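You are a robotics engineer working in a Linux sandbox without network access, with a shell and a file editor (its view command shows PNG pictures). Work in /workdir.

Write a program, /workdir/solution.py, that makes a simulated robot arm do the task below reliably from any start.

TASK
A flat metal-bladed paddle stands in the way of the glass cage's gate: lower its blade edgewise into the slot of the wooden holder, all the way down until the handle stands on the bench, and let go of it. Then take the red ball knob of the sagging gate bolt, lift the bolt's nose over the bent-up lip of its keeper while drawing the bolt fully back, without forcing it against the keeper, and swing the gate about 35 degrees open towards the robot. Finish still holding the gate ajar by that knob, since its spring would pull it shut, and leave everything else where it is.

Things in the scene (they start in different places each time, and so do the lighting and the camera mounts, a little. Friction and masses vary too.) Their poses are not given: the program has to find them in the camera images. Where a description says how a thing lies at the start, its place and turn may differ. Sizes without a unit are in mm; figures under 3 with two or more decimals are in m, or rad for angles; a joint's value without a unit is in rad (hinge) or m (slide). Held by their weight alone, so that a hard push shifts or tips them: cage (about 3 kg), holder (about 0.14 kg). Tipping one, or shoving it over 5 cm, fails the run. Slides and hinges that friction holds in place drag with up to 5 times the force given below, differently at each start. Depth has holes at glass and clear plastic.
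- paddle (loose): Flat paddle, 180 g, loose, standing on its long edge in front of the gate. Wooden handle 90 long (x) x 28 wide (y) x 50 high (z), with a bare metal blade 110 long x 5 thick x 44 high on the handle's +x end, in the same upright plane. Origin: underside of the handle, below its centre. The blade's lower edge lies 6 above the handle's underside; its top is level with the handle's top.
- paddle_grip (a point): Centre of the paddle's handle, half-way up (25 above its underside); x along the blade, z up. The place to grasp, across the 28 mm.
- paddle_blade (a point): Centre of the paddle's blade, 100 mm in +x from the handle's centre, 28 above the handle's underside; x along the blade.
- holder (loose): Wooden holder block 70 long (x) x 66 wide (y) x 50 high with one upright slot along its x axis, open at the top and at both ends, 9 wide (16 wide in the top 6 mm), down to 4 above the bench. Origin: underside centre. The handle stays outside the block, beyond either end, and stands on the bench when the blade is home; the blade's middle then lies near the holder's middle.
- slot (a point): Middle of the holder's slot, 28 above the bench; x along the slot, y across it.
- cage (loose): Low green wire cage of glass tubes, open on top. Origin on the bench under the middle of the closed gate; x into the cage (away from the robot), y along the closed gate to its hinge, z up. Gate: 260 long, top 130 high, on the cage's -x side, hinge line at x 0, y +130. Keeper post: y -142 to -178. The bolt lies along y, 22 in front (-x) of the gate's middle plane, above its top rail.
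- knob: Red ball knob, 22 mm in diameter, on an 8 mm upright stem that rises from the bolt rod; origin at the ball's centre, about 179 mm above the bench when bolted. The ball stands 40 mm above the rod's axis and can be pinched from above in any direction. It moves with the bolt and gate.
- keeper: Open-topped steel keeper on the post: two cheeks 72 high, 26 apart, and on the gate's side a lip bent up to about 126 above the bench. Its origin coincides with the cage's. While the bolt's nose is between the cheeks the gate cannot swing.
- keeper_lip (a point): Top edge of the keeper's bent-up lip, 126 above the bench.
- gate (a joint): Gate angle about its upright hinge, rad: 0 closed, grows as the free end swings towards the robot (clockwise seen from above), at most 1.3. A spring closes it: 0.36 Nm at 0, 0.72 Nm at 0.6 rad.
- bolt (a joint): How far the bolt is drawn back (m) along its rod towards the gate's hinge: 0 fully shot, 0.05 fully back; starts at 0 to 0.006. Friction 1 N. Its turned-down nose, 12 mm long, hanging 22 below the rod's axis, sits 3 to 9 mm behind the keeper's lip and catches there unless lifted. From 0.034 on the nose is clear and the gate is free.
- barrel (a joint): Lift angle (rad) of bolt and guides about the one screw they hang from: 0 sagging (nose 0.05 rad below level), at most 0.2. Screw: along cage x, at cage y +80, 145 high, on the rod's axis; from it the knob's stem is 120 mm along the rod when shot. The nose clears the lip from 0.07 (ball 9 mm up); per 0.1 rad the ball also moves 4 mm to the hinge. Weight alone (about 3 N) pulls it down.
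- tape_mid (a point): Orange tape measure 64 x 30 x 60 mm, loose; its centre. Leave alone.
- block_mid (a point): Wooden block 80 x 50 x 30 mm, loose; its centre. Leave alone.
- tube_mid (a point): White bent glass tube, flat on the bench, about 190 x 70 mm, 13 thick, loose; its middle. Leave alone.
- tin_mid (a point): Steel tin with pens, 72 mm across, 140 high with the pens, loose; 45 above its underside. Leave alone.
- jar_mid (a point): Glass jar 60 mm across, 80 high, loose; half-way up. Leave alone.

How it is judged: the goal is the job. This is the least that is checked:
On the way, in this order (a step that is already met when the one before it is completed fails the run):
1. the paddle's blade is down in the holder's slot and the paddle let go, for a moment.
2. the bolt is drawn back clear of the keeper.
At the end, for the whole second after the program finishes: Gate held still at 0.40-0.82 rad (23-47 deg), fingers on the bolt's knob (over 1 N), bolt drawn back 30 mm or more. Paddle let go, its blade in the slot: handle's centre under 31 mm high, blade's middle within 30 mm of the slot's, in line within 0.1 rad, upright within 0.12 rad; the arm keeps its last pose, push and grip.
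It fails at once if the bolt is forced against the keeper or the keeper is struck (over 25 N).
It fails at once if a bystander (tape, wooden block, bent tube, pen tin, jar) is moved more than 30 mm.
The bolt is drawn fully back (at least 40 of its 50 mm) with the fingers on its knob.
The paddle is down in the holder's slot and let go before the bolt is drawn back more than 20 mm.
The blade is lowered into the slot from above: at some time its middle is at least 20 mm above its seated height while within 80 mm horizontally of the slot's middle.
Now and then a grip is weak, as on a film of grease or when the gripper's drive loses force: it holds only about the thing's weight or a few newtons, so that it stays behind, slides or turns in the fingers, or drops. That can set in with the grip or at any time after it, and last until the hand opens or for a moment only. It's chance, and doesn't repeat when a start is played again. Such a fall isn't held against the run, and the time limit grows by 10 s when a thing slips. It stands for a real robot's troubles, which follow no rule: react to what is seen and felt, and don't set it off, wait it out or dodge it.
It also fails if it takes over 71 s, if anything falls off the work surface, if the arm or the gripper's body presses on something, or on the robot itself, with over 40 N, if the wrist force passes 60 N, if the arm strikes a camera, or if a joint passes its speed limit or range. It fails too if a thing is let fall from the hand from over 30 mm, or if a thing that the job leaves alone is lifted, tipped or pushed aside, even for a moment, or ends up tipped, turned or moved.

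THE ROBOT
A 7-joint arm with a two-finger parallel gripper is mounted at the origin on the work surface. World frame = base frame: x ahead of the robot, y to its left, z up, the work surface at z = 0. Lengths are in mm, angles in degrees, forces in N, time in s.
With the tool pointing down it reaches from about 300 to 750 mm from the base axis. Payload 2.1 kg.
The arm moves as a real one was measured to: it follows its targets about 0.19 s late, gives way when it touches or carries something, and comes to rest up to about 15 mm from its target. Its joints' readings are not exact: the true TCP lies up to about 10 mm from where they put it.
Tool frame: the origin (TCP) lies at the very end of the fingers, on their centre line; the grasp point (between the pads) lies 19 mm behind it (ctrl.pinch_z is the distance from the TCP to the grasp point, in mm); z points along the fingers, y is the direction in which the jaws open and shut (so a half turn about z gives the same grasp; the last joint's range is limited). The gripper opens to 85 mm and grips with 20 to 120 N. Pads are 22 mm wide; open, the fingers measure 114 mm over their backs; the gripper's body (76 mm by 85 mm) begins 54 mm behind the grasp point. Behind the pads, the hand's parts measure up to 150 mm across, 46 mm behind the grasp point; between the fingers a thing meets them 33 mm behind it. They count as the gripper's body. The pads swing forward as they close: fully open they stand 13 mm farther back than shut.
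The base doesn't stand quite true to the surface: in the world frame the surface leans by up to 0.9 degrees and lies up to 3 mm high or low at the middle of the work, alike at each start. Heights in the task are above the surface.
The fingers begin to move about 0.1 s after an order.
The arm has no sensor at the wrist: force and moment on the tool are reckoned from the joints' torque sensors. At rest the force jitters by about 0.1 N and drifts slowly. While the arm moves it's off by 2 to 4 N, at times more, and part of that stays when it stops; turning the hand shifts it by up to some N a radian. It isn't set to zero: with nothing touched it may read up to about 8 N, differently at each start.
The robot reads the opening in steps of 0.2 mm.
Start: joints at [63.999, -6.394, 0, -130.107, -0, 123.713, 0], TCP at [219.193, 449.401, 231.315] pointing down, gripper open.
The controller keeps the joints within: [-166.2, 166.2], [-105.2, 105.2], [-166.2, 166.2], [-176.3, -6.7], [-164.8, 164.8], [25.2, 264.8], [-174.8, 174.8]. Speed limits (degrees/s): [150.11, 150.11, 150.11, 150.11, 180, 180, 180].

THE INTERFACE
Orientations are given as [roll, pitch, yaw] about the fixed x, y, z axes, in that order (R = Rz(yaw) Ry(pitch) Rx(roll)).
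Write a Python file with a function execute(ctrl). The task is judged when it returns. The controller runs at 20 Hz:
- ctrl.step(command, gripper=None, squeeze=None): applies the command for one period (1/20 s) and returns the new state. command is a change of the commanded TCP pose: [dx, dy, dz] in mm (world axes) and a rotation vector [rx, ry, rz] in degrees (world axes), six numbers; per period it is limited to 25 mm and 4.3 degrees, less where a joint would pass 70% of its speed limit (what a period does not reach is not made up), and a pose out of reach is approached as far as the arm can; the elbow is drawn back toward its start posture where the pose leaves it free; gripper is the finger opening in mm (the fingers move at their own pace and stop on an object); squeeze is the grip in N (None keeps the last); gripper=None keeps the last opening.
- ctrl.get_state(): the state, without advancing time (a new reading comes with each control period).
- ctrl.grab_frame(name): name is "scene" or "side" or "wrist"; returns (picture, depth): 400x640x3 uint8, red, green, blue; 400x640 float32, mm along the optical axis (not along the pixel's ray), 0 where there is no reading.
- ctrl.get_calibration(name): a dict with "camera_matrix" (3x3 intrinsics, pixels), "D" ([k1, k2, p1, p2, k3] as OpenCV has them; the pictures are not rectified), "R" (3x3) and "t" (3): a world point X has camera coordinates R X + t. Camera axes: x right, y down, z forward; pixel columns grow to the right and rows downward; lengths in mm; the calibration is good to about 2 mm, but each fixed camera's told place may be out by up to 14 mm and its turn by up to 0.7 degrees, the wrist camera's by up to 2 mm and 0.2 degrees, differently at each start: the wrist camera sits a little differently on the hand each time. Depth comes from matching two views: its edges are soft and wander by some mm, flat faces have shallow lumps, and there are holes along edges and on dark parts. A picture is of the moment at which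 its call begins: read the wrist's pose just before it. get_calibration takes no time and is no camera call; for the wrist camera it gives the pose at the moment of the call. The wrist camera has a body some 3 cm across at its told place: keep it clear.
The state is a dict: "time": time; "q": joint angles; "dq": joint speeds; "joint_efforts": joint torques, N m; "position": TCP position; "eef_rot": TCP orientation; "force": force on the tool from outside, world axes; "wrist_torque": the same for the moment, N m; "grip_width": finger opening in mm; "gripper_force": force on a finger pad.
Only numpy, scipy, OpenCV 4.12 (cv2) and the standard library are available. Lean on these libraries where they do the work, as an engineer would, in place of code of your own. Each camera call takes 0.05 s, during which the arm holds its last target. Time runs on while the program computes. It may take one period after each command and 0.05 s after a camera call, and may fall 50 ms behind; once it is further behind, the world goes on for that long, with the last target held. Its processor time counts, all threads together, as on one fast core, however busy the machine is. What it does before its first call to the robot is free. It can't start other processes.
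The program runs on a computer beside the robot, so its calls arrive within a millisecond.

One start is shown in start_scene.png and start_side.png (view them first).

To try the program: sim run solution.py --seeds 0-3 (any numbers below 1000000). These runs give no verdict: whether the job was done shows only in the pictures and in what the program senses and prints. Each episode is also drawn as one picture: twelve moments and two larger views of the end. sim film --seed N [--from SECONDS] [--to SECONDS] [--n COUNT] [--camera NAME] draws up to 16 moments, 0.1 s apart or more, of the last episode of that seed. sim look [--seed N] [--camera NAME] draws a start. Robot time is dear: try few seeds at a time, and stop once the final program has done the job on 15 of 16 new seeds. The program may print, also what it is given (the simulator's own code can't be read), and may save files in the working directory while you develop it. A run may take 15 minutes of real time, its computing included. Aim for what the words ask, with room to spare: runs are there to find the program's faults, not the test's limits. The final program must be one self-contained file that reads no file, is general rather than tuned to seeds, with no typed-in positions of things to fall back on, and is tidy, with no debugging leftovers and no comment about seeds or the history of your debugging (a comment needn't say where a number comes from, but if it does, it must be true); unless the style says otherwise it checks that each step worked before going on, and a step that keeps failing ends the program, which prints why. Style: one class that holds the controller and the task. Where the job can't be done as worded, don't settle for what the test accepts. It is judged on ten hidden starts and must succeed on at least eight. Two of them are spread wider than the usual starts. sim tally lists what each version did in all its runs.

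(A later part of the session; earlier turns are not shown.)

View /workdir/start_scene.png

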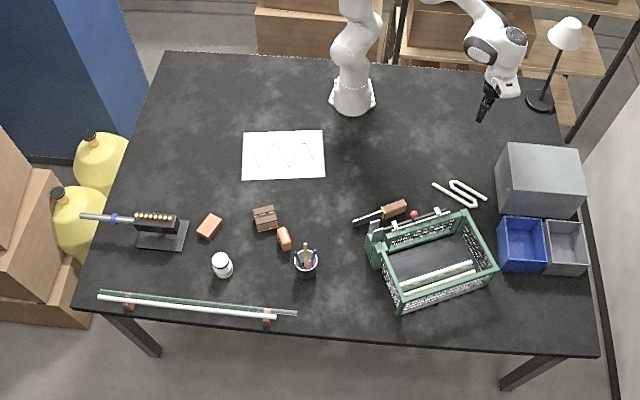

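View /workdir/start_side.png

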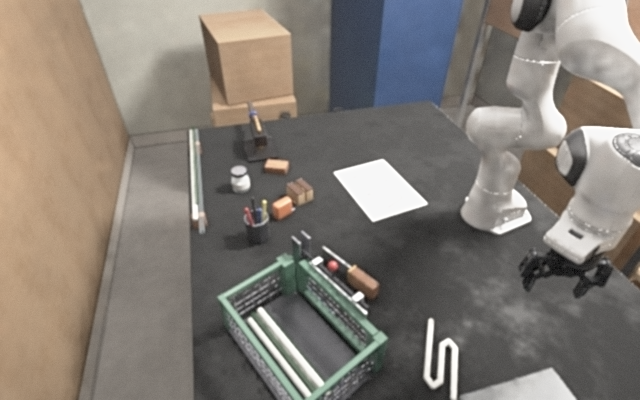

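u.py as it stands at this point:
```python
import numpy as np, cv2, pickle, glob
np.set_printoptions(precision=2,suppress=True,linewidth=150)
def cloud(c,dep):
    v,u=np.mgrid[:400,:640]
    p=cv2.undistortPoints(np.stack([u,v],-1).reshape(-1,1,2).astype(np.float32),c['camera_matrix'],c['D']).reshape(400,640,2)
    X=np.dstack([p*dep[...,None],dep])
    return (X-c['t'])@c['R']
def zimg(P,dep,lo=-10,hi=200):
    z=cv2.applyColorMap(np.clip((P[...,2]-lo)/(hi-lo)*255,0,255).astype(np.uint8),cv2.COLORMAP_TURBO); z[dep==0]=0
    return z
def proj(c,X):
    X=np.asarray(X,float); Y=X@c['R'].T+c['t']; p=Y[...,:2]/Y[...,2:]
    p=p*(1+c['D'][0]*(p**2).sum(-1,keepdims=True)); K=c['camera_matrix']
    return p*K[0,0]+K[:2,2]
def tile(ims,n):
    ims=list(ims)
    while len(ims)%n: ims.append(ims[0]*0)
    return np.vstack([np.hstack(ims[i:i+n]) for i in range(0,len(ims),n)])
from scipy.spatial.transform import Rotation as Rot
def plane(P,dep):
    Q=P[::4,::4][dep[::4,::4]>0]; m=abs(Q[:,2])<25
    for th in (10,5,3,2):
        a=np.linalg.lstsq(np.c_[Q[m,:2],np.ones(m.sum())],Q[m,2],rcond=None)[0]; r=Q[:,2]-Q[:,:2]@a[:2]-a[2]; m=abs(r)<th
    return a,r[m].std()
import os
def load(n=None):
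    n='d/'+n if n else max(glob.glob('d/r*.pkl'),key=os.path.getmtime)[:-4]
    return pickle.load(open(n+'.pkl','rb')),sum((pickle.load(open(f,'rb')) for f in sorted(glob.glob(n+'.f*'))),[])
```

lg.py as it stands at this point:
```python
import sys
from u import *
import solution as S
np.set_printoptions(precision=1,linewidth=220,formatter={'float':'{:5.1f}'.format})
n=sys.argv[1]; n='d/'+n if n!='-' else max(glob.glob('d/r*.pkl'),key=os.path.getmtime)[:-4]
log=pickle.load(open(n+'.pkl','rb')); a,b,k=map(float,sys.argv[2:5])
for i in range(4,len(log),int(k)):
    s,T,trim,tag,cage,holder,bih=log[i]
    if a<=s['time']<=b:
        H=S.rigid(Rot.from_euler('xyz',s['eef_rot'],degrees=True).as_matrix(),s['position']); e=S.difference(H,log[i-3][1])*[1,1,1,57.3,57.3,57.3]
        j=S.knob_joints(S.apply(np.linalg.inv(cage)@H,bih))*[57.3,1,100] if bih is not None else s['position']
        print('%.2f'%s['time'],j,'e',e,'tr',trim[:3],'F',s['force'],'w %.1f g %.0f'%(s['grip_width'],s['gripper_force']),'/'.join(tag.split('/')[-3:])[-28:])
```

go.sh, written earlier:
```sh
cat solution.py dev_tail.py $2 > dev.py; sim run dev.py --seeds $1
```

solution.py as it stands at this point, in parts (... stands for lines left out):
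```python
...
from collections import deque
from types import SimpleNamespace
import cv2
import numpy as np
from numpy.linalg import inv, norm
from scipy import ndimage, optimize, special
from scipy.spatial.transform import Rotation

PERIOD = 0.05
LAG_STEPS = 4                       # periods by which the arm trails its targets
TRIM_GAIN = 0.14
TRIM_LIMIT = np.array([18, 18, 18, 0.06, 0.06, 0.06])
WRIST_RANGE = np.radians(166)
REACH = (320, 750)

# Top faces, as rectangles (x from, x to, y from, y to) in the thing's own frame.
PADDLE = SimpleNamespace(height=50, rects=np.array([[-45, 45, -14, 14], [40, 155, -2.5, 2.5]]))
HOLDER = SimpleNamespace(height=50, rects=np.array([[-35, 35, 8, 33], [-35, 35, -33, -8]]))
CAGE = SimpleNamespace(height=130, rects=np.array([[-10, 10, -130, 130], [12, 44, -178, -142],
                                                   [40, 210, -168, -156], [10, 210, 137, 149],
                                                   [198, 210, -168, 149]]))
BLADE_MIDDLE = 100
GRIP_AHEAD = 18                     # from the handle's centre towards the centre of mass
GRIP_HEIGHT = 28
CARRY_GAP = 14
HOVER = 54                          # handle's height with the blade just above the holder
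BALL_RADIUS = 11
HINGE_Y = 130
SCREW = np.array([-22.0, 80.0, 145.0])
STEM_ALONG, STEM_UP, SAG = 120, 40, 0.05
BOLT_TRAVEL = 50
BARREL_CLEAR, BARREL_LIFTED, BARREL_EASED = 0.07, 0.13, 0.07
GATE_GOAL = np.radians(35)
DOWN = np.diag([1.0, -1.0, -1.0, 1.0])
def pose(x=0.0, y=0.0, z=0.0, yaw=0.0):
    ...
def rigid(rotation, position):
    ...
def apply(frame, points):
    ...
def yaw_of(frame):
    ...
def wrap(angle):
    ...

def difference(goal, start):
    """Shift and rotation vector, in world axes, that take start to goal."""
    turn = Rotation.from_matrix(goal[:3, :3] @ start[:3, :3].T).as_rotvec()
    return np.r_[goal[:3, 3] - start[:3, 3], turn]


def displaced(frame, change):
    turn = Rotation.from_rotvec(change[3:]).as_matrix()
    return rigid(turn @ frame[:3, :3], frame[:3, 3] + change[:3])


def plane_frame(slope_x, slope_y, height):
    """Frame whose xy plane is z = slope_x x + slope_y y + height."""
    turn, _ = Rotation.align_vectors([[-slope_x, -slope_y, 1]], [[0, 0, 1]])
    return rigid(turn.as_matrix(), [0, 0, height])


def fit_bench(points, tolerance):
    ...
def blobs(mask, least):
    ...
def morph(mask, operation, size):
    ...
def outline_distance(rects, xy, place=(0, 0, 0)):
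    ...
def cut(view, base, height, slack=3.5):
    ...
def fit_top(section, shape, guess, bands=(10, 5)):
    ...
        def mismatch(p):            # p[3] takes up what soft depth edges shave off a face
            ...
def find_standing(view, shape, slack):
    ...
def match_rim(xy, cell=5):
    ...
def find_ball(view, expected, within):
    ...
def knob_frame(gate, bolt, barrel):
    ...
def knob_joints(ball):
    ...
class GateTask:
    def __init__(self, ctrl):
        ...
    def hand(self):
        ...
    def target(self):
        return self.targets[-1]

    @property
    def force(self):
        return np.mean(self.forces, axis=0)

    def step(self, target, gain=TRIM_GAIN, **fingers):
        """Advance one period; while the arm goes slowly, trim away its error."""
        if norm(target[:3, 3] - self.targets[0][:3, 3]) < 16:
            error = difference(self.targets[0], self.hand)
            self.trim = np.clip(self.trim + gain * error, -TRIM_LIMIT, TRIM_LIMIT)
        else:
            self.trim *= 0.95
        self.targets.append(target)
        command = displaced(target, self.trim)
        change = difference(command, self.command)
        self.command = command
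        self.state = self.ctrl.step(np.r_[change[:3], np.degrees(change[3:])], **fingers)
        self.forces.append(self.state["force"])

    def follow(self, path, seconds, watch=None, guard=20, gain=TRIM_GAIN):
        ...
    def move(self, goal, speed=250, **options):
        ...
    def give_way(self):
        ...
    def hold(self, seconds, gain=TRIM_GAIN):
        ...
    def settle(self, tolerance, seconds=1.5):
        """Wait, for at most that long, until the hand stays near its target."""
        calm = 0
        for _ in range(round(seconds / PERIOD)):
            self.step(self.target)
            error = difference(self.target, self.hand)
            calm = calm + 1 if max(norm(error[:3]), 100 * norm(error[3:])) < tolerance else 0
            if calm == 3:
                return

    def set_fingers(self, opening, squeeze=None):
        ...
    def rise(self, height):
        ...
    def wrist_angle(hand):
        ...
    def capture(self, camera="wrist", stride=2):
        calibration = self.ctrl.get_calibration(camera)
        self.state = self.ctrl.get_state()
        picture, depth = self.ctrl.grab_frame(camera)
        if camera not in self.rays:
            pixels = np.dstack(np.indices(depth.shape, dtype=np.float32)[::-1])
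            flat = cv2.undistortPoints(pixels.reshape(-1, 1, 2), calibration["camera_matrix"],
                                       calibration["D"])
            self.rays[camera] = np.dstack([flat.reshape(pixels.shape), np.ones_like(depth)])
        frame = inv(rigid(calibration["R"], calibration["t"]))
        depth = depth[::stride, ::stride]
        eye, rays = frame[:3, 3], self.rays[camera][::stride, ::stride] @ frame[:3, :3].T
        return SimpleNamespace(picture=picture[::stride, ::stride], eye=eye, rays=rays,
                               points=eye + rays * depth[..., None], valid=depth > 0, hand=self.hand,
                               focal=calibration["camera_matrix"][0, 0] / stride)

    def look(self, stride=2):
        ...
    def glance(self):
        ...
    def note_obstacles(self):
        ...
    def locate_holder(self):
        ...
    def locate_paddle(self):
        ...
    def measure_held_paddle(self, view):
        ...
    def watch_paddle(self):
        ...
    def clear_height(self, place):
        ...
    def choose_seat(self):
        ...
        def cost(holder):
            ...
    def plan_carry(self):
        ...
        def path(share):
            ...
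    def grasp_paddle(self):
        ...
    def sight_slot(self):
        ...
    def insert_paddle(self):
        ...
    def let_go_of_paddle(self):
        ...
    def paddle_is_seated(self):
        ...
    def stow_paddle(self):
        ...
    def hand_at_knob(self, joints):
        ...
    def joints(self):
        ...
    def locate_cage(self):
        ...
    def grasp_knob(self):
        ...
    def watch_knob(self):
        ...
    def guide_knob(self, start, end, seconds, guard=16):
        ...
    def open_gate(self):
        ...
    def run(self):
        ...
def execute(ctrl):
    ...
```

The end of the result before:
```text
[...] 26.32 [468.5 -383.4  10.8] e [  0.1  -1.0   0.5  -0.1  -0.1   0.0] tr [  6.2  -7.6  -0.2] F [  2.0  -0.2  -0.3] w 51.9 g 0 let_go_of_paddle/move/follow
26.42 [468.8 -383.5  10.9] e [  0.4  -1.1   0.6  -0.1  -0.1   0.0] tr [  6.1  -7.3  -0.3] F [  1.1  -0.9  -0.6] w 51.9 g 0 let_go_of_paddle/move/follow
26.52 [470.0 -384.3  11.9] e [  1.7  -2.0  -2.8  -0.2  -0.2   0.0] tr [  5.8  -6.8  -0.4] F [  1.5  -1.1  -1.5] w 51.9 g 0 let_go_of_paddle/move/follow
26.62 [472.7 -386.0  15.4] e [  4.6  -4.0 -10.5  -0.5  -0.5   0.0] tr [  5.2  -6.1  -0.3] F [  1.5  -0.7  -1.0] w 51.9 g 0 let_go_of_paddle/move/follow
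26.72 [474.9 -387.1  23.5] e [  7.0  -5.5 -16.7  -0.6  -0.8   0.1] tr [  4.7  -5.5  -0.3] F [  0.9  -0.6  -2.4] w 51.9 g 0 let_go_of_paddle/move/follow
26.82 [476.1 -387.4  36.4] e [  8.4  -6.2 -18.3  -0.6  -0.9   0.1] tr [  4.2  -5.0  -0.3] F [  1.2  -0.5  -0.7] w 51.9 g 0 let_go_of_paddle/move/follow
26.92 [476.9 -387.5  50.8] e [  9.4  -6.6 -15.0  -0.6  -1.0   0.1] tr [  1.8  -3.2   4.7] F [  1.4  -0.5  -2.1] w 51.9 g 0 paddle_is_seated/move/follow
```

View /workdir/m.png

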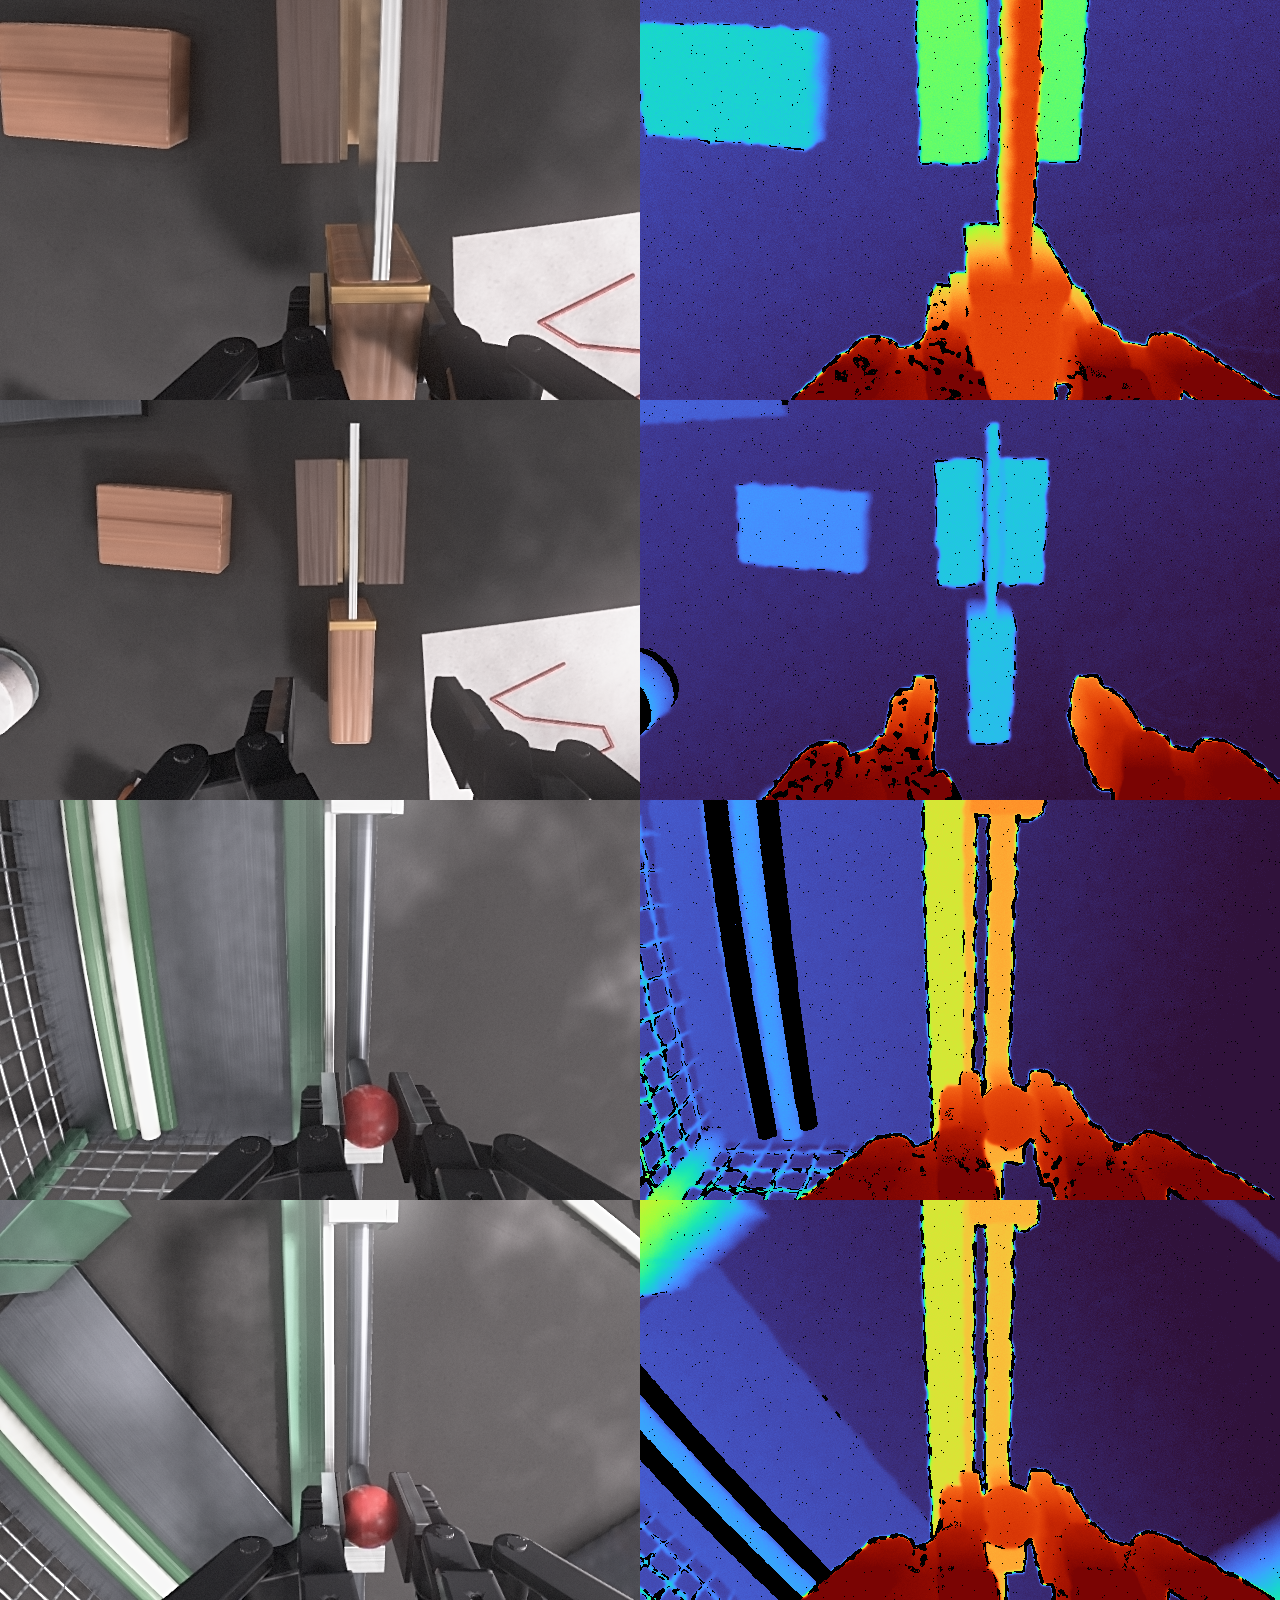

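```bash
cd /workdir; cat > idn.py <<'E'
from u import *
import solution as S
log=pickle.load(open(max(glob.glob('d/r*.pkl'),key=os.path.getmtime),'rb'))
DH=[(0,333,0),(0,0,-90),(0,316,90),(82.5,0,90),(-82.5,384,-90),(0,0,90),(88,0,90)]
def jac(q,p):
    T=np.eye(4);J=[]
    for (a,d,al),t in zip(DH,np.radians(q)):
        T=T@S.rigid(Rot.from_euler('x',al,degrees=True).as_matrix(),[a,0,0])@S.pose(z=d,yaw=t); J.append(np.r_[np.cross(T[:3,2],p-T[:3,3]),T[:3,2]])
    return np.array(J).T,T
A=[];b=[];W=np.array([1,1,1,300,300,300])
for i,(s,T,trim,tag,*_) in enumerate(log):
    if s['time']>35.5 or 25<s['time']<26.2: continue
    H=S.rigid(Rot.from_euler('xyz',s['eef_rot'],degrees=True).as_matrix(),s['position'])
    J,F=jac(s['q'],s['position'])
    if i%200==0: print((np.linalg.inv(F)@H)[:3,3])
    e=S.difference(S.displaced(T,trim),H); dq=np.radians(s['dq'])
    stuck=abs(s['dq'])<0.5
    if stuck.sum()>4: continue
    Jw=J*W[:,None]; N=np.eye(6)-Jw[:,stuck]@np.linalg.pinv(Jw[:,stuck]) if stuck.any() else np.eye(6)
    ddq=np.radians(log[i+1][0]['dq']-log[i-1][0]['dq'])/.1
    w=1/(1+np.linalg.norm(e*W)/10)
    A.append(w*N@np.c_[Jw*np.sign(dq),Jw*dq,Jw*ddq]); b.append(w*N@(e*W))
A=np.vstack(A);b=np.hstack(b);x=np.linalg.lstsq(A,b,rcond=None)[0]
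print('dead deg',np.degrees(x[:7]),'lag',x[7:14],x[14:]*100,(A@x-b).std(),b.std())
for s,*_ in log[190:480:8]: print(round(s['time'],2),s['q'],s['dq'])
E
python3 idn.py
```

```text
[  0.   -0.  280.4]
[  0.   -0.  280.4]
[  0.    0.  280.4]
[  0.   -0.  280.4]
dead deg [0.12 0.29 0.11 0.28 1.07 0.51 1.19] lag [0.18 0.21 0.15 0.23 0.14 0.26 0.18] [1.38 2.11 1.17 1.17 0.48 1.34 0.9 ] 0.7746856772977098 2.431412580640795
10.67 [  17.64   12.03    6.6  -136.22   -5.11  150.02  -59.34] [ 3.41  7.38 -3.61 -0.35 -1.61  8.25  1.38]
11.07 [  18.89   16.83    5.21 -136.35   -5.51  154.58  -59.06] [ 3.17 12.66 -3.44 -0.   -0.87 11.93  0.74]
11.47 [  20.03   19.74    4.1  -136.36   -5.61  157.37  -58.95] [ 2.16  0.19 -1.93  0.06 -0.01  0.73  0.  ]
11.87 [  20.67   19.74    3.51 -135.8    -5.61  157.39  -58.95] [ 1.15  0.09 -1.12  0.89  0.07  0.04  0.03]
12.27 [  20.97   19.74    3.2  -135.71   -5.61  157.39  -58.95] [ 0.63 -0.24 -0.53 -0.05  0.12  0.14 -0.08]
12.67 [  21.14   19.45    3.07 -135.71   -5.4   157.04  -58.96] [ 0.41 -1.11 -0.15  0.06  1.9  -2.27 -0.02]
13.07 [  21.52   18.99    2.93 -135.78   -4.77  156.05  -58.95] [ 2.26 -2.51 -1.03 -0.38 -0.62 -0.38 -0.06]
13.52 [  21.79   18.93    2.53 -135.81   -4.61  156.05  -58.96] [ 0.08  0.08 -0.44 -0.08  0.42 -0.04  0.02]
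14.02 [  21.79   17.59    2.28 -135.81   -4.35  154.98  -59.51] [ 0.05 -3.98 -0.37 -0.06  0.82 -3.28 -2.44]
14.52 [  21.18   16.36    0.92 -136.99   -3.44  154.47  -62.88] [ -6.28  -2.75  -3.74  -5.87   1.71  -0.16 -11.23]
14.97 [  17.03   14.95   -0.8  -139.76   -2.66  154.8   -69.57] [-11.42  -3.36  -4.14  -6.98   2.4    3.3  -18.99]
15.47 [   9.43   13.53   -3.39 -142.93   -1.24  156.43  -81.49] [-17.16  -1.73  -5.22  -3.85   1.95   1.99 -24.62]
15.92 [   0.84   13.31   -5.77 -143.52    0.31  156.8   -94.52] [-20.9   -0.01  -4.88  -0.02   4.53   0.11 -32.02]
16.42 [ -10.     13.93   -7.71 -141.64    2.12  156.81 -109.65] [-20.16   5.39  -2.05   9.03   2.91  -0.1  -26.5 ]
16.92 [ -19.15   17.14   -8.35 -134.69    3.03  153.05 -120.71] [ -9.41  -0.12  -0.48  13.26   0.07 -13.15  -9.66]
17.37 [ -22.4    16.16   -8.44 -130.11    3.04  147.56 -124.3 ] [-12.03   0.21  -0.46  10.37   0.03  -9.02 -14.01]
17.87 [ -28.65   19.35   -8.56 -123.47    3.03  144.24 -130.94] [-8.23  9.27  0.09 13.1   0.   -4.25 -8.33]
18.32 [ -31.55   22.55   -8.04 -118.37    3.03  142.09 -133.72] [-5.74  4.98  3.75  9.74 -0.03 -5.28 -4.07]
18.82 [ -33.35   23.61   -6.35 -116.08    3.03  140.76 -134.45] [-1.45 -0.    1.68  0.04  0.15 -0.1   0.15]
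19.22 [ -33.66   23.74   -5.63 -116.1     3.03  140.76 -134.3 ] [-0.62 -0.11  1.52 -0.64  0.01  0.01  2.53]
19.62 [ -33.94   23.74   -5.24 -116.69    3.04  141.25 -132.9 ] [-0.7  -0.1   0.83 -1.92 -0.12  3.69  2.76]
20.02 [ -34.24   23.71   -4.9  -117.16    3.03  142.34 -132.4 ] [-0.79 -0.59  0.74 -0.54 -0.14  0.93  0.08]
20.42 [ -34.53   23.08   -4.61 -117.55    2.46  142.38 -132.24] [-0.83 -1.59  0.67 -1.18 -2.61  0.01  0.97]
20.87 [ -34.87   22.83   -4.26 -117.9     1.74  142.38 -131.86] [-0.94 -0.01  0.98 -1.13 -0.8  -0.03  1.27]
21.27 [ -35.25   22.82   -3.83 -118.28    1.49  142.69 -131.48] [-1.    0.02  0.99 -0.33 -0.57  0.68  0.55]
21.67 [ -35.63   23.14   -3.46 -118.29    1.28  143.12 -131.31] [-0.79  1.31  0.84 -0.03 -0.63  1.27  0.24]
22.07 [ -35.93   23.4    -3.14 -118.28    1.09  143.35 -131.2 ] [-0.66  0.01  0.62  0.39 -0.31 -0.17  0.19]
22.47 [ -36.2    23.54   -2.88 -117.85    0.93  143.34 -131.09] [-0.67  0.71  0.68  1.21 -0.32  0.13  0.22]
22.92 [ -36.43   23.94   -2.65 -117.57    0.79  143.34 -130.99] [-0.37  1.37  0.41  0.21 -0.16 -0.08  0.13]
23.42 [ -36.63   24.97   -2.45 -117.44    0.61  143.9  -130.82] [-0.03  0.68  0.22  0.54 -1.09  3.36  0.93]
23.87 [ -36.81   26.92   -2.21 -117.37    0.6   145.87 -130.81] [-0.41  4.6   0.45  0.52 -0.04  4.31  0.01]
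24.37 [ -37.04   28.47   -2.03 -117.09    0.6   147.25 -130.81] [-0.36  2.02  0.22  0.38 -0.02  1.68 -0.03]
24.82 [ -37.16   29.08   -1.9  -117.      0.6   147.76 -130.81] [-0.16  0.47  0.41  0.01  0.01  0.45 -0.01]
25.22 [ -37.24   29.32   -1.82 -117.      0.58  148.02 -130.81] [-0.06  0.91  0.17 -0.07 -0.21  1.04 -0.05]
25.62 [ -37.3    29.51   -1.76 -116.98    0.53  148.22 -130.81] [-0.15  0.18  0.08 -0.12 -0.14  0.15  0.  ]
26.02 [ -37.35   29.66   -1.73 -116.96    0.49  148.44 -130.8 ] [-0.15  2.19 -0.07  0.3  -0.2   2.43 -0.07]
26.42 [ -37.39   30.12   -1.72 -116.8     0.44  148.76 -130.79] [-0.03 -0.06  0.09  0.77 -0.14 -0.11  0.09]
```

```bash
cd /workdir; python3 - <<'E'
s=open('solution.py').read()
s=s.replace("TRIM_GAIN = 0.14\n","TRIM_GAIN = 0.1\n")
s=s.replace("WRIST_RANGE =","""LINKS = ((0, 333, 0), (0, 0, -1), (0, 316, 1), (82.5, 0, 1), (-82.5, 384, -1), (0, 0, 1),
         (88, 0, 1))                # length, offset and twist in quarter turns
DEAD_BAND = np.radians([0.11, 0.27, 0.1, 0.26, 0.95, 0.47, 1.05])   # due to joint friction
WRIST_RANGE =""",1)
s=s.replace('''def plane_frame(''','''def jacobian(angles, tcp):
    frame, axes, origins = np.eye(4), [], []
    for (length, offset, twist), angle in zip(LINKS, angles):
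        flat = 1 - abs(twist)
        link = rigid([[1, 0, 0], [0, flat, -twist], [0, twist, flat]], [length, 0, 0])
        frame = frame @ link @ pose(z=offset, yaw=angle)
        axes.append(frame[:3, 2])
        origins.append(frame[:3, 3])
    return np.hstack([np.cross(axes, tcp - np.array(origins)), axes]).T


def plane_frame(''')
a=s.index("        if norm(target[:3, 3] - self.targets[0]"); b=s.index("        change = difference(command, self.command)")
s=s[:a]+'''        hand = self.hand
        if span(difference(target, self.targets[0])) < 8:
            error = difference(self.targets[0], hand)
            self.trim += gain * error / max(span(error) / 4, 1)
            self.trim = np.clip(self.trim, -TRIM_LIMIT, TRIM_LIMIT)
        self.targets.append(target)
        command = displaced(target, self.trim + self.friction_lead(difference(target, hand)))
'''+s[b:]
s=s.replace('''    def step(self, target''','''    def friction_lead(self, error):
        """How far to aim past a target so that each joint gets through its dead band."""
        used = [0, 1, 3, 4, 5, 6]   # the controller keeps the elbow's swivel to itself
        columns = jacobian(np.radians(self.state["q"]), self.state["position"])[:, used]
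        wanted = np.linalg.lstsq(columns, error, rcond=None)[0]
        return columns @ np.clip(3 * wanted, -DEAD_BAND[used], DEAD_BAND[used])

    def step(self, target''')
s=s.replace('''def displaced(''','''def span(change):
    """Size of a shift and turn, the turn counted at 100 mm from its axis."""
    return max(norm(change[:3]), 100 * norm(change[3:]))


def displaced(''')
s=s.replace("""            error = difference(self.target, self.hand)
            calm = calm + 1 if max(norm(error[:3]), 100 * norm(error[3:])) < tolerance else 0""","""            calm = calm + 1 if span(difference(self.target, self.hand)) < tolerance else 0""")
s=s.replace("""        picture, depth = self.ctrl.grab_frame(camera)
""","""        picture, depth = self.ctrl.grab_frame(camera)
        self.targets.append(self.target)
""")
open('solution.py','w').write(s)
E
sh go.sh 2;  grep -v -e measure_held -e find_ball $(ls -t d/r*.txt | head -1); python3 lg.py - 8 50 4 | cut -c1-175
```

```text
seed 2: ran (28.47 s, 0.23 s of it while the program computed)
  peaks (forces smoothed over 0.04 s; joint_speed as a share of its limit): {'wrist_N': 8.19, 'joint_speed': 0.32}
  printed:
    Stopped: the handle did not come down on the bench
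    /workdir/d/r18325782 end 27.1083 
seed 2 drawn, picture: /workdir/pics/film_17_2.png
1 run
0.14 glance ((408.42, -399.58), (479.94, 72.02), (625.62, -423.61), (659.50, -234.21))
4.94 fit_top ([ 413.93 -430.62    3.96   -0.86    1.01   77.04], 0.83)
4.94 fit_top ([ 412.85 -430.3     3.94    1.01    0.87  166.71], 0.56)
4.94 fit_top ([ 413.93 -430.62    3.96    0.86   -1.01 -102.96], 0.83)
4.94 fit_top ([ 412.85 -430.3     3.94   -1.01   -0.87  -13.29], 0.56)
4.94 find_standing [ 413.93 -430.62    3.96   -0.86    1.01   77.04]
4.94 locate_holder 
6.99 fit_top ([463.75   4.65   3.71  -0.94  -1.41   4.64], 0.24)
6.99 fit_top ([480.99  26.77   3.84  -1.4    0.95  95.09], 0.85)
6.99 fit_top ([ 500.63    7.91    4.62    0.99    1.38 -173.32], 0.23)
6.99 fit_top ([480.85  27.19   3.83   1.42  -0.93 -85.75], 0.90)
6.99 find_standing [480.85  27.19   3.83   1.42  -0.93 -85.75]
6.99 locate_paddle 
7.06 plan_carry (, 754.39)
8.76 fit_top ([479.64  31.46   3.01   1.45  -0.66 -85.5 ], 0.89)
11.21 set_fingers 27.22
11.26 grasp_paddle 
19.96 fit_top ([ 433.22 -325.89   62.7     0.91   -0.72 -102.66], 0.90)
19.96 fit_top ([ 417.46 -424.69    4.8     0.99   -0.82 -102.12], 0.78)
19.96 sight_slot [ 20.99   0.82   9.5  180.     0.27 179.43]
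21.81 fit_top ([ 439.56 -326.07   56.63    0.99   -0.64 -102.19], 0.91)
21.81 fit_top ([ 417.76 -424.58    4.74    1.01   -0.8  -101.92], 0.82)
21.81 sight_slot [ 20.59   0.77   9.48 180.     0.31 179.48]
8.06 [476.6   8.9 158.8] e [ -1.8  -2.4   9.7   0.2   0.1   0.2] tr [  1.4  -0.5   1.2] F [ -0.1   1.4   0.1] w 60.0 g 0 grasp_paddle/move/follow
8.26 [475.8   9.1 116.5] e [ -3.7  -1.6   9.4   0.1   0.3   0.3] tr [  1.4  -0.5   1.2] F [ -0.2  -0.5  -3.0] w 60.0 g 0 grasp_paddle/move/follow
8.46 [475.5   9.9  81.4] e [ -4.8  -0.4   3.6   0.2   0.6   0.3] tr [  1.4  -0.5   1.2] F [  1.7  -0.8  -2.8] w 60.0 g 0 tow_paddle/grasp_paddle/hold
8.66 [477.4  10.5  70.1] e [ -3.0   0.2  -3.3   0.3   0.3   0.4] tr [  2.8  -0.5   1.2] F [  0.1  -0.6  -1.6] w 60.0 g 0 tow_paddle/grasp_paddle/hold
8.91 [481.6  10.4  72.6] e [  1.2   0.2  -0.8   0.3  -0.2   0.3] tr [  3.3  -0.5   2.1] F [  1.1  -0.4  -2.6] w 60.0 g 0 grasp_paddle/move/follow
9.11 [480.8  10.4  70.8] e [  0.4  -0.1   2.7   0.1   0.0   0.2] tr [  3.0  -0.6   2.2] F [ -0.3   0.7  -1.6] w 60.0 g 0 grasp_paddle/move/follow
9.31 [479.8  11.0  60.8] e [ -0.7  -0.2   5.7   0.1   0.1   0.1] tr [  3.0  -0.6   2.2] F [ -0.4   0.1  -1.5] w 60.0 g 0 grasp_paddle/move/follow
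9.51 [479.9  11.9  45.0] e [ -0.8  -0.2   6.2   0.1   0.1   0.1] tr [  3.0  -0.6   2.2] F [ -0.2  -1.1  -1.9] w 60.0 g 0 grasp_paddle/move/follow
9.71 [480.4  12.9  30.4] e [ -0.3  -0.1   6.8   0.1  -0.2   0.1] tr [  3.0  -0.6   2.2] F [  0.5  -0.2  -0.9] w 60.0 g 0 grasp_paddle/move/follow
9.91 [479.4  13.3  18.8] e [ -1.4  -0.2   4.9   0.1  -0.2   0.1] tr [  3.2  -0.6   1.0] F [  0.4  -1.6  -3.5] w 60.0 g 0 w_paddle/grasp_paddle/settle
10.11 [479.5  13.4  13.9] e [ -1.3  -0.2   1.4   0.1  -0.1   0.1] tr [  3.8  -0.4  -0.3] F [  0.5  -0.6  -2.6] w 60.0 g 0 w_paddle/grasp_paddle/settle
10.31 [479.4  14.0  12.4] e [ -1.4   0.4  -0.1   0.1   0.0   0.1] tr [  4.3  -0.5  -0.6] F [  0.9  -0.6  -2.5] w 60.0 g 0 w_paddle/grasp_paddle/settle
10.51 [479.5  12.8  11.8] e [ -1.3  -0.8  -0.7   0.1   0.1  -0.1] tr [  4.9  -0.5  -0.4] F [ -0.7  -0.5  -2.7] w 60.0 g 0 w_paddle/grasp_paddle/settle
10.71 [481.3  13.4  12.7] e [  0.5  -0.2   0.2   0.1  -0.1   0.0] tr [  5.2  -0.2  -0.2] F [  1.7   0.8  -2.2] w 60.0 g 0 w_paddle/grasp_paddle/settle
10.91 [481.6  14.1  12.8] e [  0.8   0.5   0.3   0.1  -0.1   0.1] tr [  5.2  -0.2  -0.2] F [  0.3  -1.5  -2.6] w 46.8 g 0 dle/grasp_paddle/set_fingers
11.11 [481.4  13.2  12.4] e [  0.6  -0.4  -0.1   0.0  -0.0   0.0] tr [  5.2  -0.2  -0.2] F [  0.1   0.0  -3.3] w 27.2 g 79 dle/grasp_paddle/set_fingers
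11.36 [481.2  13.3  12.3] e [  0.4  -0.4  -0.2   0.0  -0.0   0.0] tr [  5.1  -0.1  -0.2] F [ -1.0  -0.6   1.0] w 27.2 g 79 stow_paddle/move/follow
11.61 [481.3  13.2  12.3] e [  0.5  -0.4  -1.5   0.0  -0.0   0.0] tr [  4.9   0.1   0.1] F [ -1.1  -0.5   1.1] w 27.2 g 79 stow_paddle/move/follow
11.81 [481.3  13.2  12.4] e [  0.6  -0.3  -7.0   0.0  -0.0   0.0] tr [  4.8   0.2   1.1] F [  0.7  -0.5  -3.1] w 27.2 g 79 stow_paddle/move/follow
12.06 [481.4  13.3  16.8] e [  0.9  -0.1 -11.7   0.0   0.1   0.1] tr [  4.7   0.2   1.9] F [  0.3  -0.9  -5.7] w 27.2 g 79 stow_paddle/move/follow
12.31 [482.7  12.8  30.3] e [  2.4  -0.4 -10.3  -0.1   0.0   0.1] tr [  4.7   0.2   1.9] F [  1.1  -0.7  -5.7] w 27.2 g 79 stow_paddle/move/follow
12.56 [483.3  12.3  45.7] e [  3.3  -0.8  -9.1  -0.2   0.0   0.1] tr [  4.7   0.2   1.9] F [ -0.0   0.4  -4.7] w 27.2 g 79 stow_paddle/move/follow
12.81 [483.0  11.9  61.7] e [  3.3  -0.9  -8.8  -0.2   0.1   0.1] tr [  4.7   0.2   1.9] F [ -0.8  -1.4  -3.7] w 27.2 g 79 stow_paddle/move/follow
13.01 [482.6  11.6  75.0] e [  3.1  -1.0 -11.9  -0.3   0.1   0.1] tr [  4.7   0.2   1.9] F [  0.0  -0.7  -5.9] w 27.2 g 79 stow_paddle/move/follow
13.26 [481.5  11.1  92.0] e [  2.3  -1.2 -11.3  -0.4   0.0   0.1] tr [  4.7   0.2   1.9] F [ -0.9   0.5  -4.0] w 27.2 g 79 stow_paddle/move/follow
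13.51 [481.8  10.8 109.4] e [  2.9  -1.3  -9.6  -0.5  -0.1   0.1] tr [  4.7   0.2   1.9] F [ -1.3  -0.2  -5.0] w 27.2 g 79 stow_paddle/move/follow
13.76 [485.0  10.5 127.4] e [  6.4  -1.4  -5.8  -0.5  -0.5   0.1] tr [  4.7   0.2   1.9] F [  1.6  -0.3  -5.6] w 27.2 g 79 stow_paddle/move/follow
14.01 [481.3  10.1 137.2] e [  2.9  -1.7  -8.1  -0.6  -0.1   0.1] tr [  4.6   0.2   2.2] F [ -0.7  -1.0  -6.3] w 27.2 g 79 stow_paddle/move/follow
14.21 [482.8  10.0 146.4] e [  4.6  -1.5  -8.1  -0.6  -0.3  -0.0] tr [  4.1   0.5   3.7] F [  0.0   1.2  -5.4] w 27.2 g 79 stow_paddle/move/follow
14.46 [482.4  10.0 155.4] e [  4.2  -1.5  -4.6  -0.5  -0.3  -0.2] tr [  3.1   0.8   4.9] F [  0.8  -0.1  -5.8] w 27.2 g 79 stow_paddle/move/follow
14.66 [479.8  10.2 156.3] e [  1.9  -1.2  -5.0  -0.4   0.1  -0.3] tr [  2.3   1.1   6.2] F [  2.0   0.7  -4.3] w 27.2 g 79 stow_paddle/follow
14.91 [476.5   8.6 157.5] e [  5.2   0.1  -3.5  -0.3   0.3  -0.4] tr [  1.3   1.2   7.4] F [  1.0   0.5  -5.2] w 27.2 g 79 stow_paddle/follow
15.16 [470.1   6.7 155.9] e [  3.2   0.2   1.2  -0.2   0.5  -0.3] tr [  1.3   1.2   7.4] F [ -0.4   0.6  -3.8] w 27.2 g 79 stow_paddle/follow
15.41 [462.9   5.9 144.8] e [ -1.6   0.8   2.2  -0.2   0.7  -0.2] tr [  1.3   1.2   7.4] F [  1.6   0.6  -3.0] w 27.2 g 79 stow_paddle/follow
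15.61 [458.6   5.2 132.2] e [ -3.0   1.8   5.0  -0.1   0.7  -0.1] tr [  1.3   1.2   7.4] F [  1.0   0.9  -4.3] w 27.2 g 79 stow_paddle/follow
15.86 [454.6   3.9 113.5] e [ -3.5   2.7   4.8  -0.1   0.7   0.1] tr [  1.3   1.2   7.4] F [  0.4  -0.0  -2.2] w 27.2 g 79 stow_paddle/follow
16.11 [450.3   2.3  92.0] e [ -4.1   3.5   4.3   0.0   0.7   0.1] tr [  1.3   1.2   7.4] F [ -1.0   0.2  -2.9] w 27.2 g 79 stow_paddle/follow
16.36 [445.6  -0.1  68.3] e [ -4.6   3.8   3.7   0.1   0.7   0.2] tr [  1.3   1.2   7.4] F [  0.7   0.1  -4.1] w 27.2 g 79 stow_paddle/follow
16.61 [441.1  -3.2  43.5] e [ -4.7   3.7   3.5   0.1   0.6   0.1] tr [  1.3   1.2   7.4] F [ -0.1   0.4  -3.2] w 27.2 g 79 stow_paddle/follow
16.81 [428.1 -12.0  26.1] e [  5.1   8.5   0.8   0.1   0.9   0.7] tr [  1.3   1.2   7.4] F [  1.6   0.7  -3.7] w 27.2 g 79 stow_paddle/follow
17.06 [391.8 -49.0  19.8] e [  9.5   4.7  -4.3   0.0   1.1   0.9] tr [  1.3   1.2   7.4] F [  0.8   1.3  -4.2] w 27.2 g 79 stow_paddle/follow
17.31 [357.8 -95.6  22.2] e [  4.8   1.6  -1.1   0.2   0.9   0.7] tr [  1.3   1.2   7.4] F [ -1.7   1.5  -4.3] w 27.2 g 79 stow_paddle/follow
17.56 [341.7 -146.7  26.2] e [ -0.0   0.8   3.0   0.1   0.3   0.2] tr [  1.3   1.2   7.4] F [  0.6  -1.6  -4.5] w 27.2 g 79 stow_paddle/follow
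17.81 [343.5 -195.0  31.8] e [ -4.0   2.2   8.3   0.1  -0.6  -0.6] tr [  1.3   1.2   7.4] F [ -0.5   0.5  -4.4] w 27.2 g 79 stow_paddle/follow
18.01 [354.1 -229.9  33.3] e [ -9.4  12.4   9.3  -0.0  -0.6  -0.2] tr [  1.3   1.2   7.4] F [  0.1  -0.3  -4.3] w 27.2 g 79 stow_paddle/follow
18.26 [369.8 -264.0  37.6] e [ -7.0   4.8   2.3  -0.1  -0.2  -0.4] tr [  1.3   1.2   7.4] F [ -0.0   0.8  -4.6] w 27.2 g 79 stow_paddle/follow
18.51 [383.9 -277.1  53.1] e [  0.4   3.3  -1.5  -0.1  -0.4   0.2] tr [  1.3   1.2   7.4] F [  0.5  -0.2  -4.7] w 27.2 g 79 stow_paddle/follow
18.76 [391.9 -291.4  69.7] e [  0.6   1.9  -0.1   0.1  -0.4   0.0] tr [  1.3   1.2   7.4] F [ -0.5   0.6  -6.0] w 27.2 g 79 stow_paddle/follow
19.01 [401.7 -311.8  77.9] e [ -5.6   5.2   6.7  -0.1  -0.5  -0.3] tr [  1.3   1.2   7.4] F [ -2.0  -0.5  -4.7] w 27.2 g 79 stow_paddle/follow
19.21 [411.2 -327.0  77.2] e [ -9.0   7.6   5.7  -0.2  -0.3  -0.3] tr [  1.3   1.2   7.4] F [ -0.3  -0.1  -2.3] w 27.2 g 79 stow_paddle/follow
19.46 [421.8 -339.5  74.8] e [ -6.9   6.0   3.1  -0.2  -0.1  -0.3] tr [  2.1   0.5   7.0] F [  1.2   1.2  -4.9] w 27.2 g 79 stow_paddle/follow
19.71 [427.5 -345.5  73.3] e [ -4.1   3.8   1.6  -0.1  -0.0  -0.3] tr [  3.3  -0.6   6.5] F [  0.0  -1.1  -4.0] w 27.2 g 79 stow_paddle/hold
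20.01 [430.0 -346.7  72.3] e [ -1.5   2.6   0.6   0.1  -0.1  -0.2] tr [  4.3  -1.7   6.1] F [ -0.1   0.3  -5.4] w 27.2 g 79 insert_paddle/move/follow
20.21 [432.0 -346.5  72.2] e [ -0.1   2.1   1.7   0.1  -0.1  -0.0] tr [  4.8  -2.7   5.9] F [ -1.1  -0.1  -4.7] w 27.2 g 79 insert_paddle/move/follow
20.41 [435.5 -344.0  70.8] e [  1.5   2.5   3.6   0.3  -0.1   0.1] tr [  4.6  -3.5   4.8] F [ -0.4  -1.0  -4.6] w 27.2 g 79 _paddle/insert_paddle/settle
20.61 [432.7 -344.6  66.7] e [ -1.3   1.9  -0.4   0.5   0.3   0.1] tr [  4.3  -4.4   4.0] F [  0.1   0.3  -3.7] w 27.2 g 79 _paddle/insert_paddle/settle
20.81 [431.5 -346.0  65.0] e [ -2.5   0.5  -2.1   0.5   0.4   0.0] tr [  5.2  -5.0   4.6] F [ -0.1  -1.3  -4.5] w 27.2 g 79 _paddle/insert_paddle/settle
21.01 [434.9 -346.2  66.4] e [  0.9   0.3  -0.7   0.2   0.0   0.2] tr [  5.6  -5.1   5.2] F [ -0.0   1.0  -4.1] w 27.2 g 79 _paddle/insert_paddle/settle
21.21 [435.3 -347.0  66.6] e [  1.4  -0.5  -0.5   0.1  -0.0   0.1] tr [  5.1  -5.2   5.5] F [ -0.9  -0.4  -3.9] w 27.2 g 79 _paddle/insert_paddle/settle
21.41 [434.5 -348.1  66.6] e [  0.5  -1.6  -0.6   0.1  -0.1  -0.0] tr [  4.7  -4.8   5.7] F [  0.4  -0.1  -5.4] w 27.2 g 79 _paddle/insert_paddle/settle
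21.61 [435.4 -346.8  66.4] e [  1.5  -0.3  -0.7   0.1   0.0   0.1] tr [  4.4  -4.3   5.9] F [ -0.0  -1.1  -4.1] w 27.2 g 79 _paddle/insert_paddle/settle
21.86 [435.1 -347.1  66.3] e [  1.1  -0.6  -0.9   0.1   0.0   0.0] tr [  3.7  -4.3   6.2] F [  0.5  -2.1  -4.9] w 27.2 g 79 insert_paddle/move/follow
22.06 [434.8 -348.0  66.3] e [  0.8  -1.6  -0.1   0.0  -0.0   0.1] tr [  3.4  -3.8   6.6] F [  1.4  -1.9  -5.3] w 27.2 g 79 insert_paddle/move/follow
22.26 [435.3 -345.4  64.8] e [  1.2   0.8   2.1   0.3   0.1   0.1] tr [  2.9  -3.5   6.1] F [  0.5  -0.8  -3.4] w 27.2 g 79 insert_paddle/move/follow
22.46 [433.4 -345.6  61.5] e [ -0.7   0.4   0.4   0.2   0.3   0.2] tr [  2.6  -3.9   5.5] F [ -0.6  -2.3  -4.0] w 27.2 g 79 _paddle/insert_paddle/settle
22.66 [433.6 -347.1  61.0] e [ -0.5  -1.1  -0.1   0.1   0.0  -0.1] tr [  3.1  -3.8   5.5] F [ -0.5  -0.3  -4.0] w 27.2 g 79 _paddle/insert_paddle/settle
22.86 [435.8 -346.1  61.3] e [  1.8  -0.1   0.2  -0.0  -0.2   0.1] tr [  2.8  -3.5   5.5] F [ -0.1   0.2  -4.1] w 27.2 g 79 _paddle/insert_paddle/settle
23.06 [435.3 -346.6  61.2] e [  1.3  -0.6   0.1  -0.1  -0.1   0.0] tr [  2.1  -3.5   5.4] F [ -0.6  -0.2  -2.8] w 27.2 g 79 _paddle/insert_paddle/settle
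23.26 [434.3 -347.4  61.0] e [  0.3  -1.4  -0.1  -0.0  -0.1  -0.1] tr [  1.8  -3.0   5.4] F [ -0.8  -0.0  -3.2] w 27.2 g 79 _paddle/insert_paddle/settle
23.46 [435.3 -345.9  60.8] e [  1.2   0.2  -0.3  -0.0  -0.1   0.2] tr [  1.6  -2.7   5.5] F [ -0.7  -1.5  -3.4] w 27.2 g 79 _paddle/insert_paddle/settle
23.66 [434.8 -346.3  60.8] e [  0.8  -0.3  -0.3  -0.0  -0.1  -0.1] tr [  1.1  -2.8   5.6] F [ -0.5  -0.6  -4.6] w 27.2 g 79 _paddle/insert_paddle/settle
23.86 [434.2 -347.1  60.7] e [  0.1  -1.1  -0.4  -0.0  -0.1  -0.1] tr [  1.0  -2.5   5.8] F [  0.2  -1.0  -2.2] w 27.2 g 79 insert_paddle/move/follow
24.11 [434.5 -344.7  59.8] e [  0.4   1.4  -0.4   0.1  -0.0   0.1] tr [  0.8  -2.4   5.8] F [  0.5  -0.1  -3.2] w 27.2 g 79 insert_paddle/move/follow
24.31 [433.1 -346.1  59.1] e [ -1.0   0.0   2.2   0.0  -0.0  -0.1] tr [  0.9  -2.8   5.6] F [  0.0  -1.2  -3.9] w 27.2 g 79 insert_paddle/move/follow
24.56 [434.5 -345.9  55.9] e [  0.3   0.4   4.4  -0.0  -0.2   0.0] tr [  1.1  -2.7   4.1] F [  1.1  -1.5  -2.0] w 27.2 g 79 insert_paddle/move/follow
24.81 [434.2 -345.6  47.0] e [ -0.1   0.7   2.1  -0.0  -0.1   0.0] tr [  1.0  -3.0   2.5] F [ -0.1  -1.6  -2.9] w 27.2 g 79 insert_paddle/move/follow
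25.06 [433.9 -346.3  38.0] e [ -0.6   0.2   0.3  -0.1  -0.2  -0.0] tr [  1.2  -3.1   1.5] F [  0.2  -0.0  -4.7] w 27.2 g 79 insert_paddle/move/follow
25.31 [434.1 -345.2  29.7] e [ -0.4   1.4  -0.9  -0.1  -0.1   0.1] tr [  1.4  -3.4   0.9] F [  1.3  -0.2  -5.1] w 27.2 g 79 insert_paddle/move/follow
25.51 [433.9 -346.2  24.7] e [ -0.7   0.5   0.5  -0.2  -0.2   0.0] tr [  1.6  -3.9   0.7] F [  0.5  -1.0  -1.6] w 27.2 g 79 insert_paddle/move/follow
25.76 [434.0 -345.7  19.1] e [ -0.6   1.0  -0.2  -0.0  -0.1   0.1] tr [  1.9  -4.1   0.4] F [  1.7  -0.8  -2.9] w 27.2 g 79 insert_paddle/move/follow
26.01 [434.0 -346.1  15.3] e [ -0.8   0.7  -1.2   0.0   0.1   0.1] tr [  2.1  -4.5   0.5] F [  2.3   0.3  -1.9] w 27.2 g 79 stow_paddle/insert_paddle
26.21 [434.0 -346.6  14.7] e [ -0.8   0.2  -1.0   0.1   0.1   0.0] tr [  2.5  -4.7   1.0] F [  1.3  -1.5  -2.9] w 27.2 g 79 stow_paddle/insert_paddle
26.41 [434.1 -346.1  13.7] e [ -0.6   0.8  -0.4   0.1   0.1   0.0] tr [  2.7  -4.9   1.3] F [ -0.5  -0.8  -4.0] w 27.2 g 79 stow_paddle/insert_paddle
26.61 [434.1 -346.5  12.5] e [ -0.7   0.4  -0.0   0.0   0.1   0.0] tr [  3.0  -5.1   1.5] F [ -1.7  -1.4  -1.9] w 27.2 g 79 stow_paddle/insert_paddle
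26.81 [434.1 -346.5  12.5] e [ -0.7   0.4   1.6   0.0   0.1   0.0] tr [  3.3  -5.3   1.2] F [ -2.6  -2.4  -1.0] w 27.2 g 79 stow_paddle/insert_paddle
27.01 [434.1 -346.5  12.5] e [ -0.7   0.5   3.2   0.0   0.1   0.0] tr [  3.6  -5.5   0.4] F [ -2.8  -2.1   0.2] w 27.2 g 79 stow_paddle/insert_paddle
```

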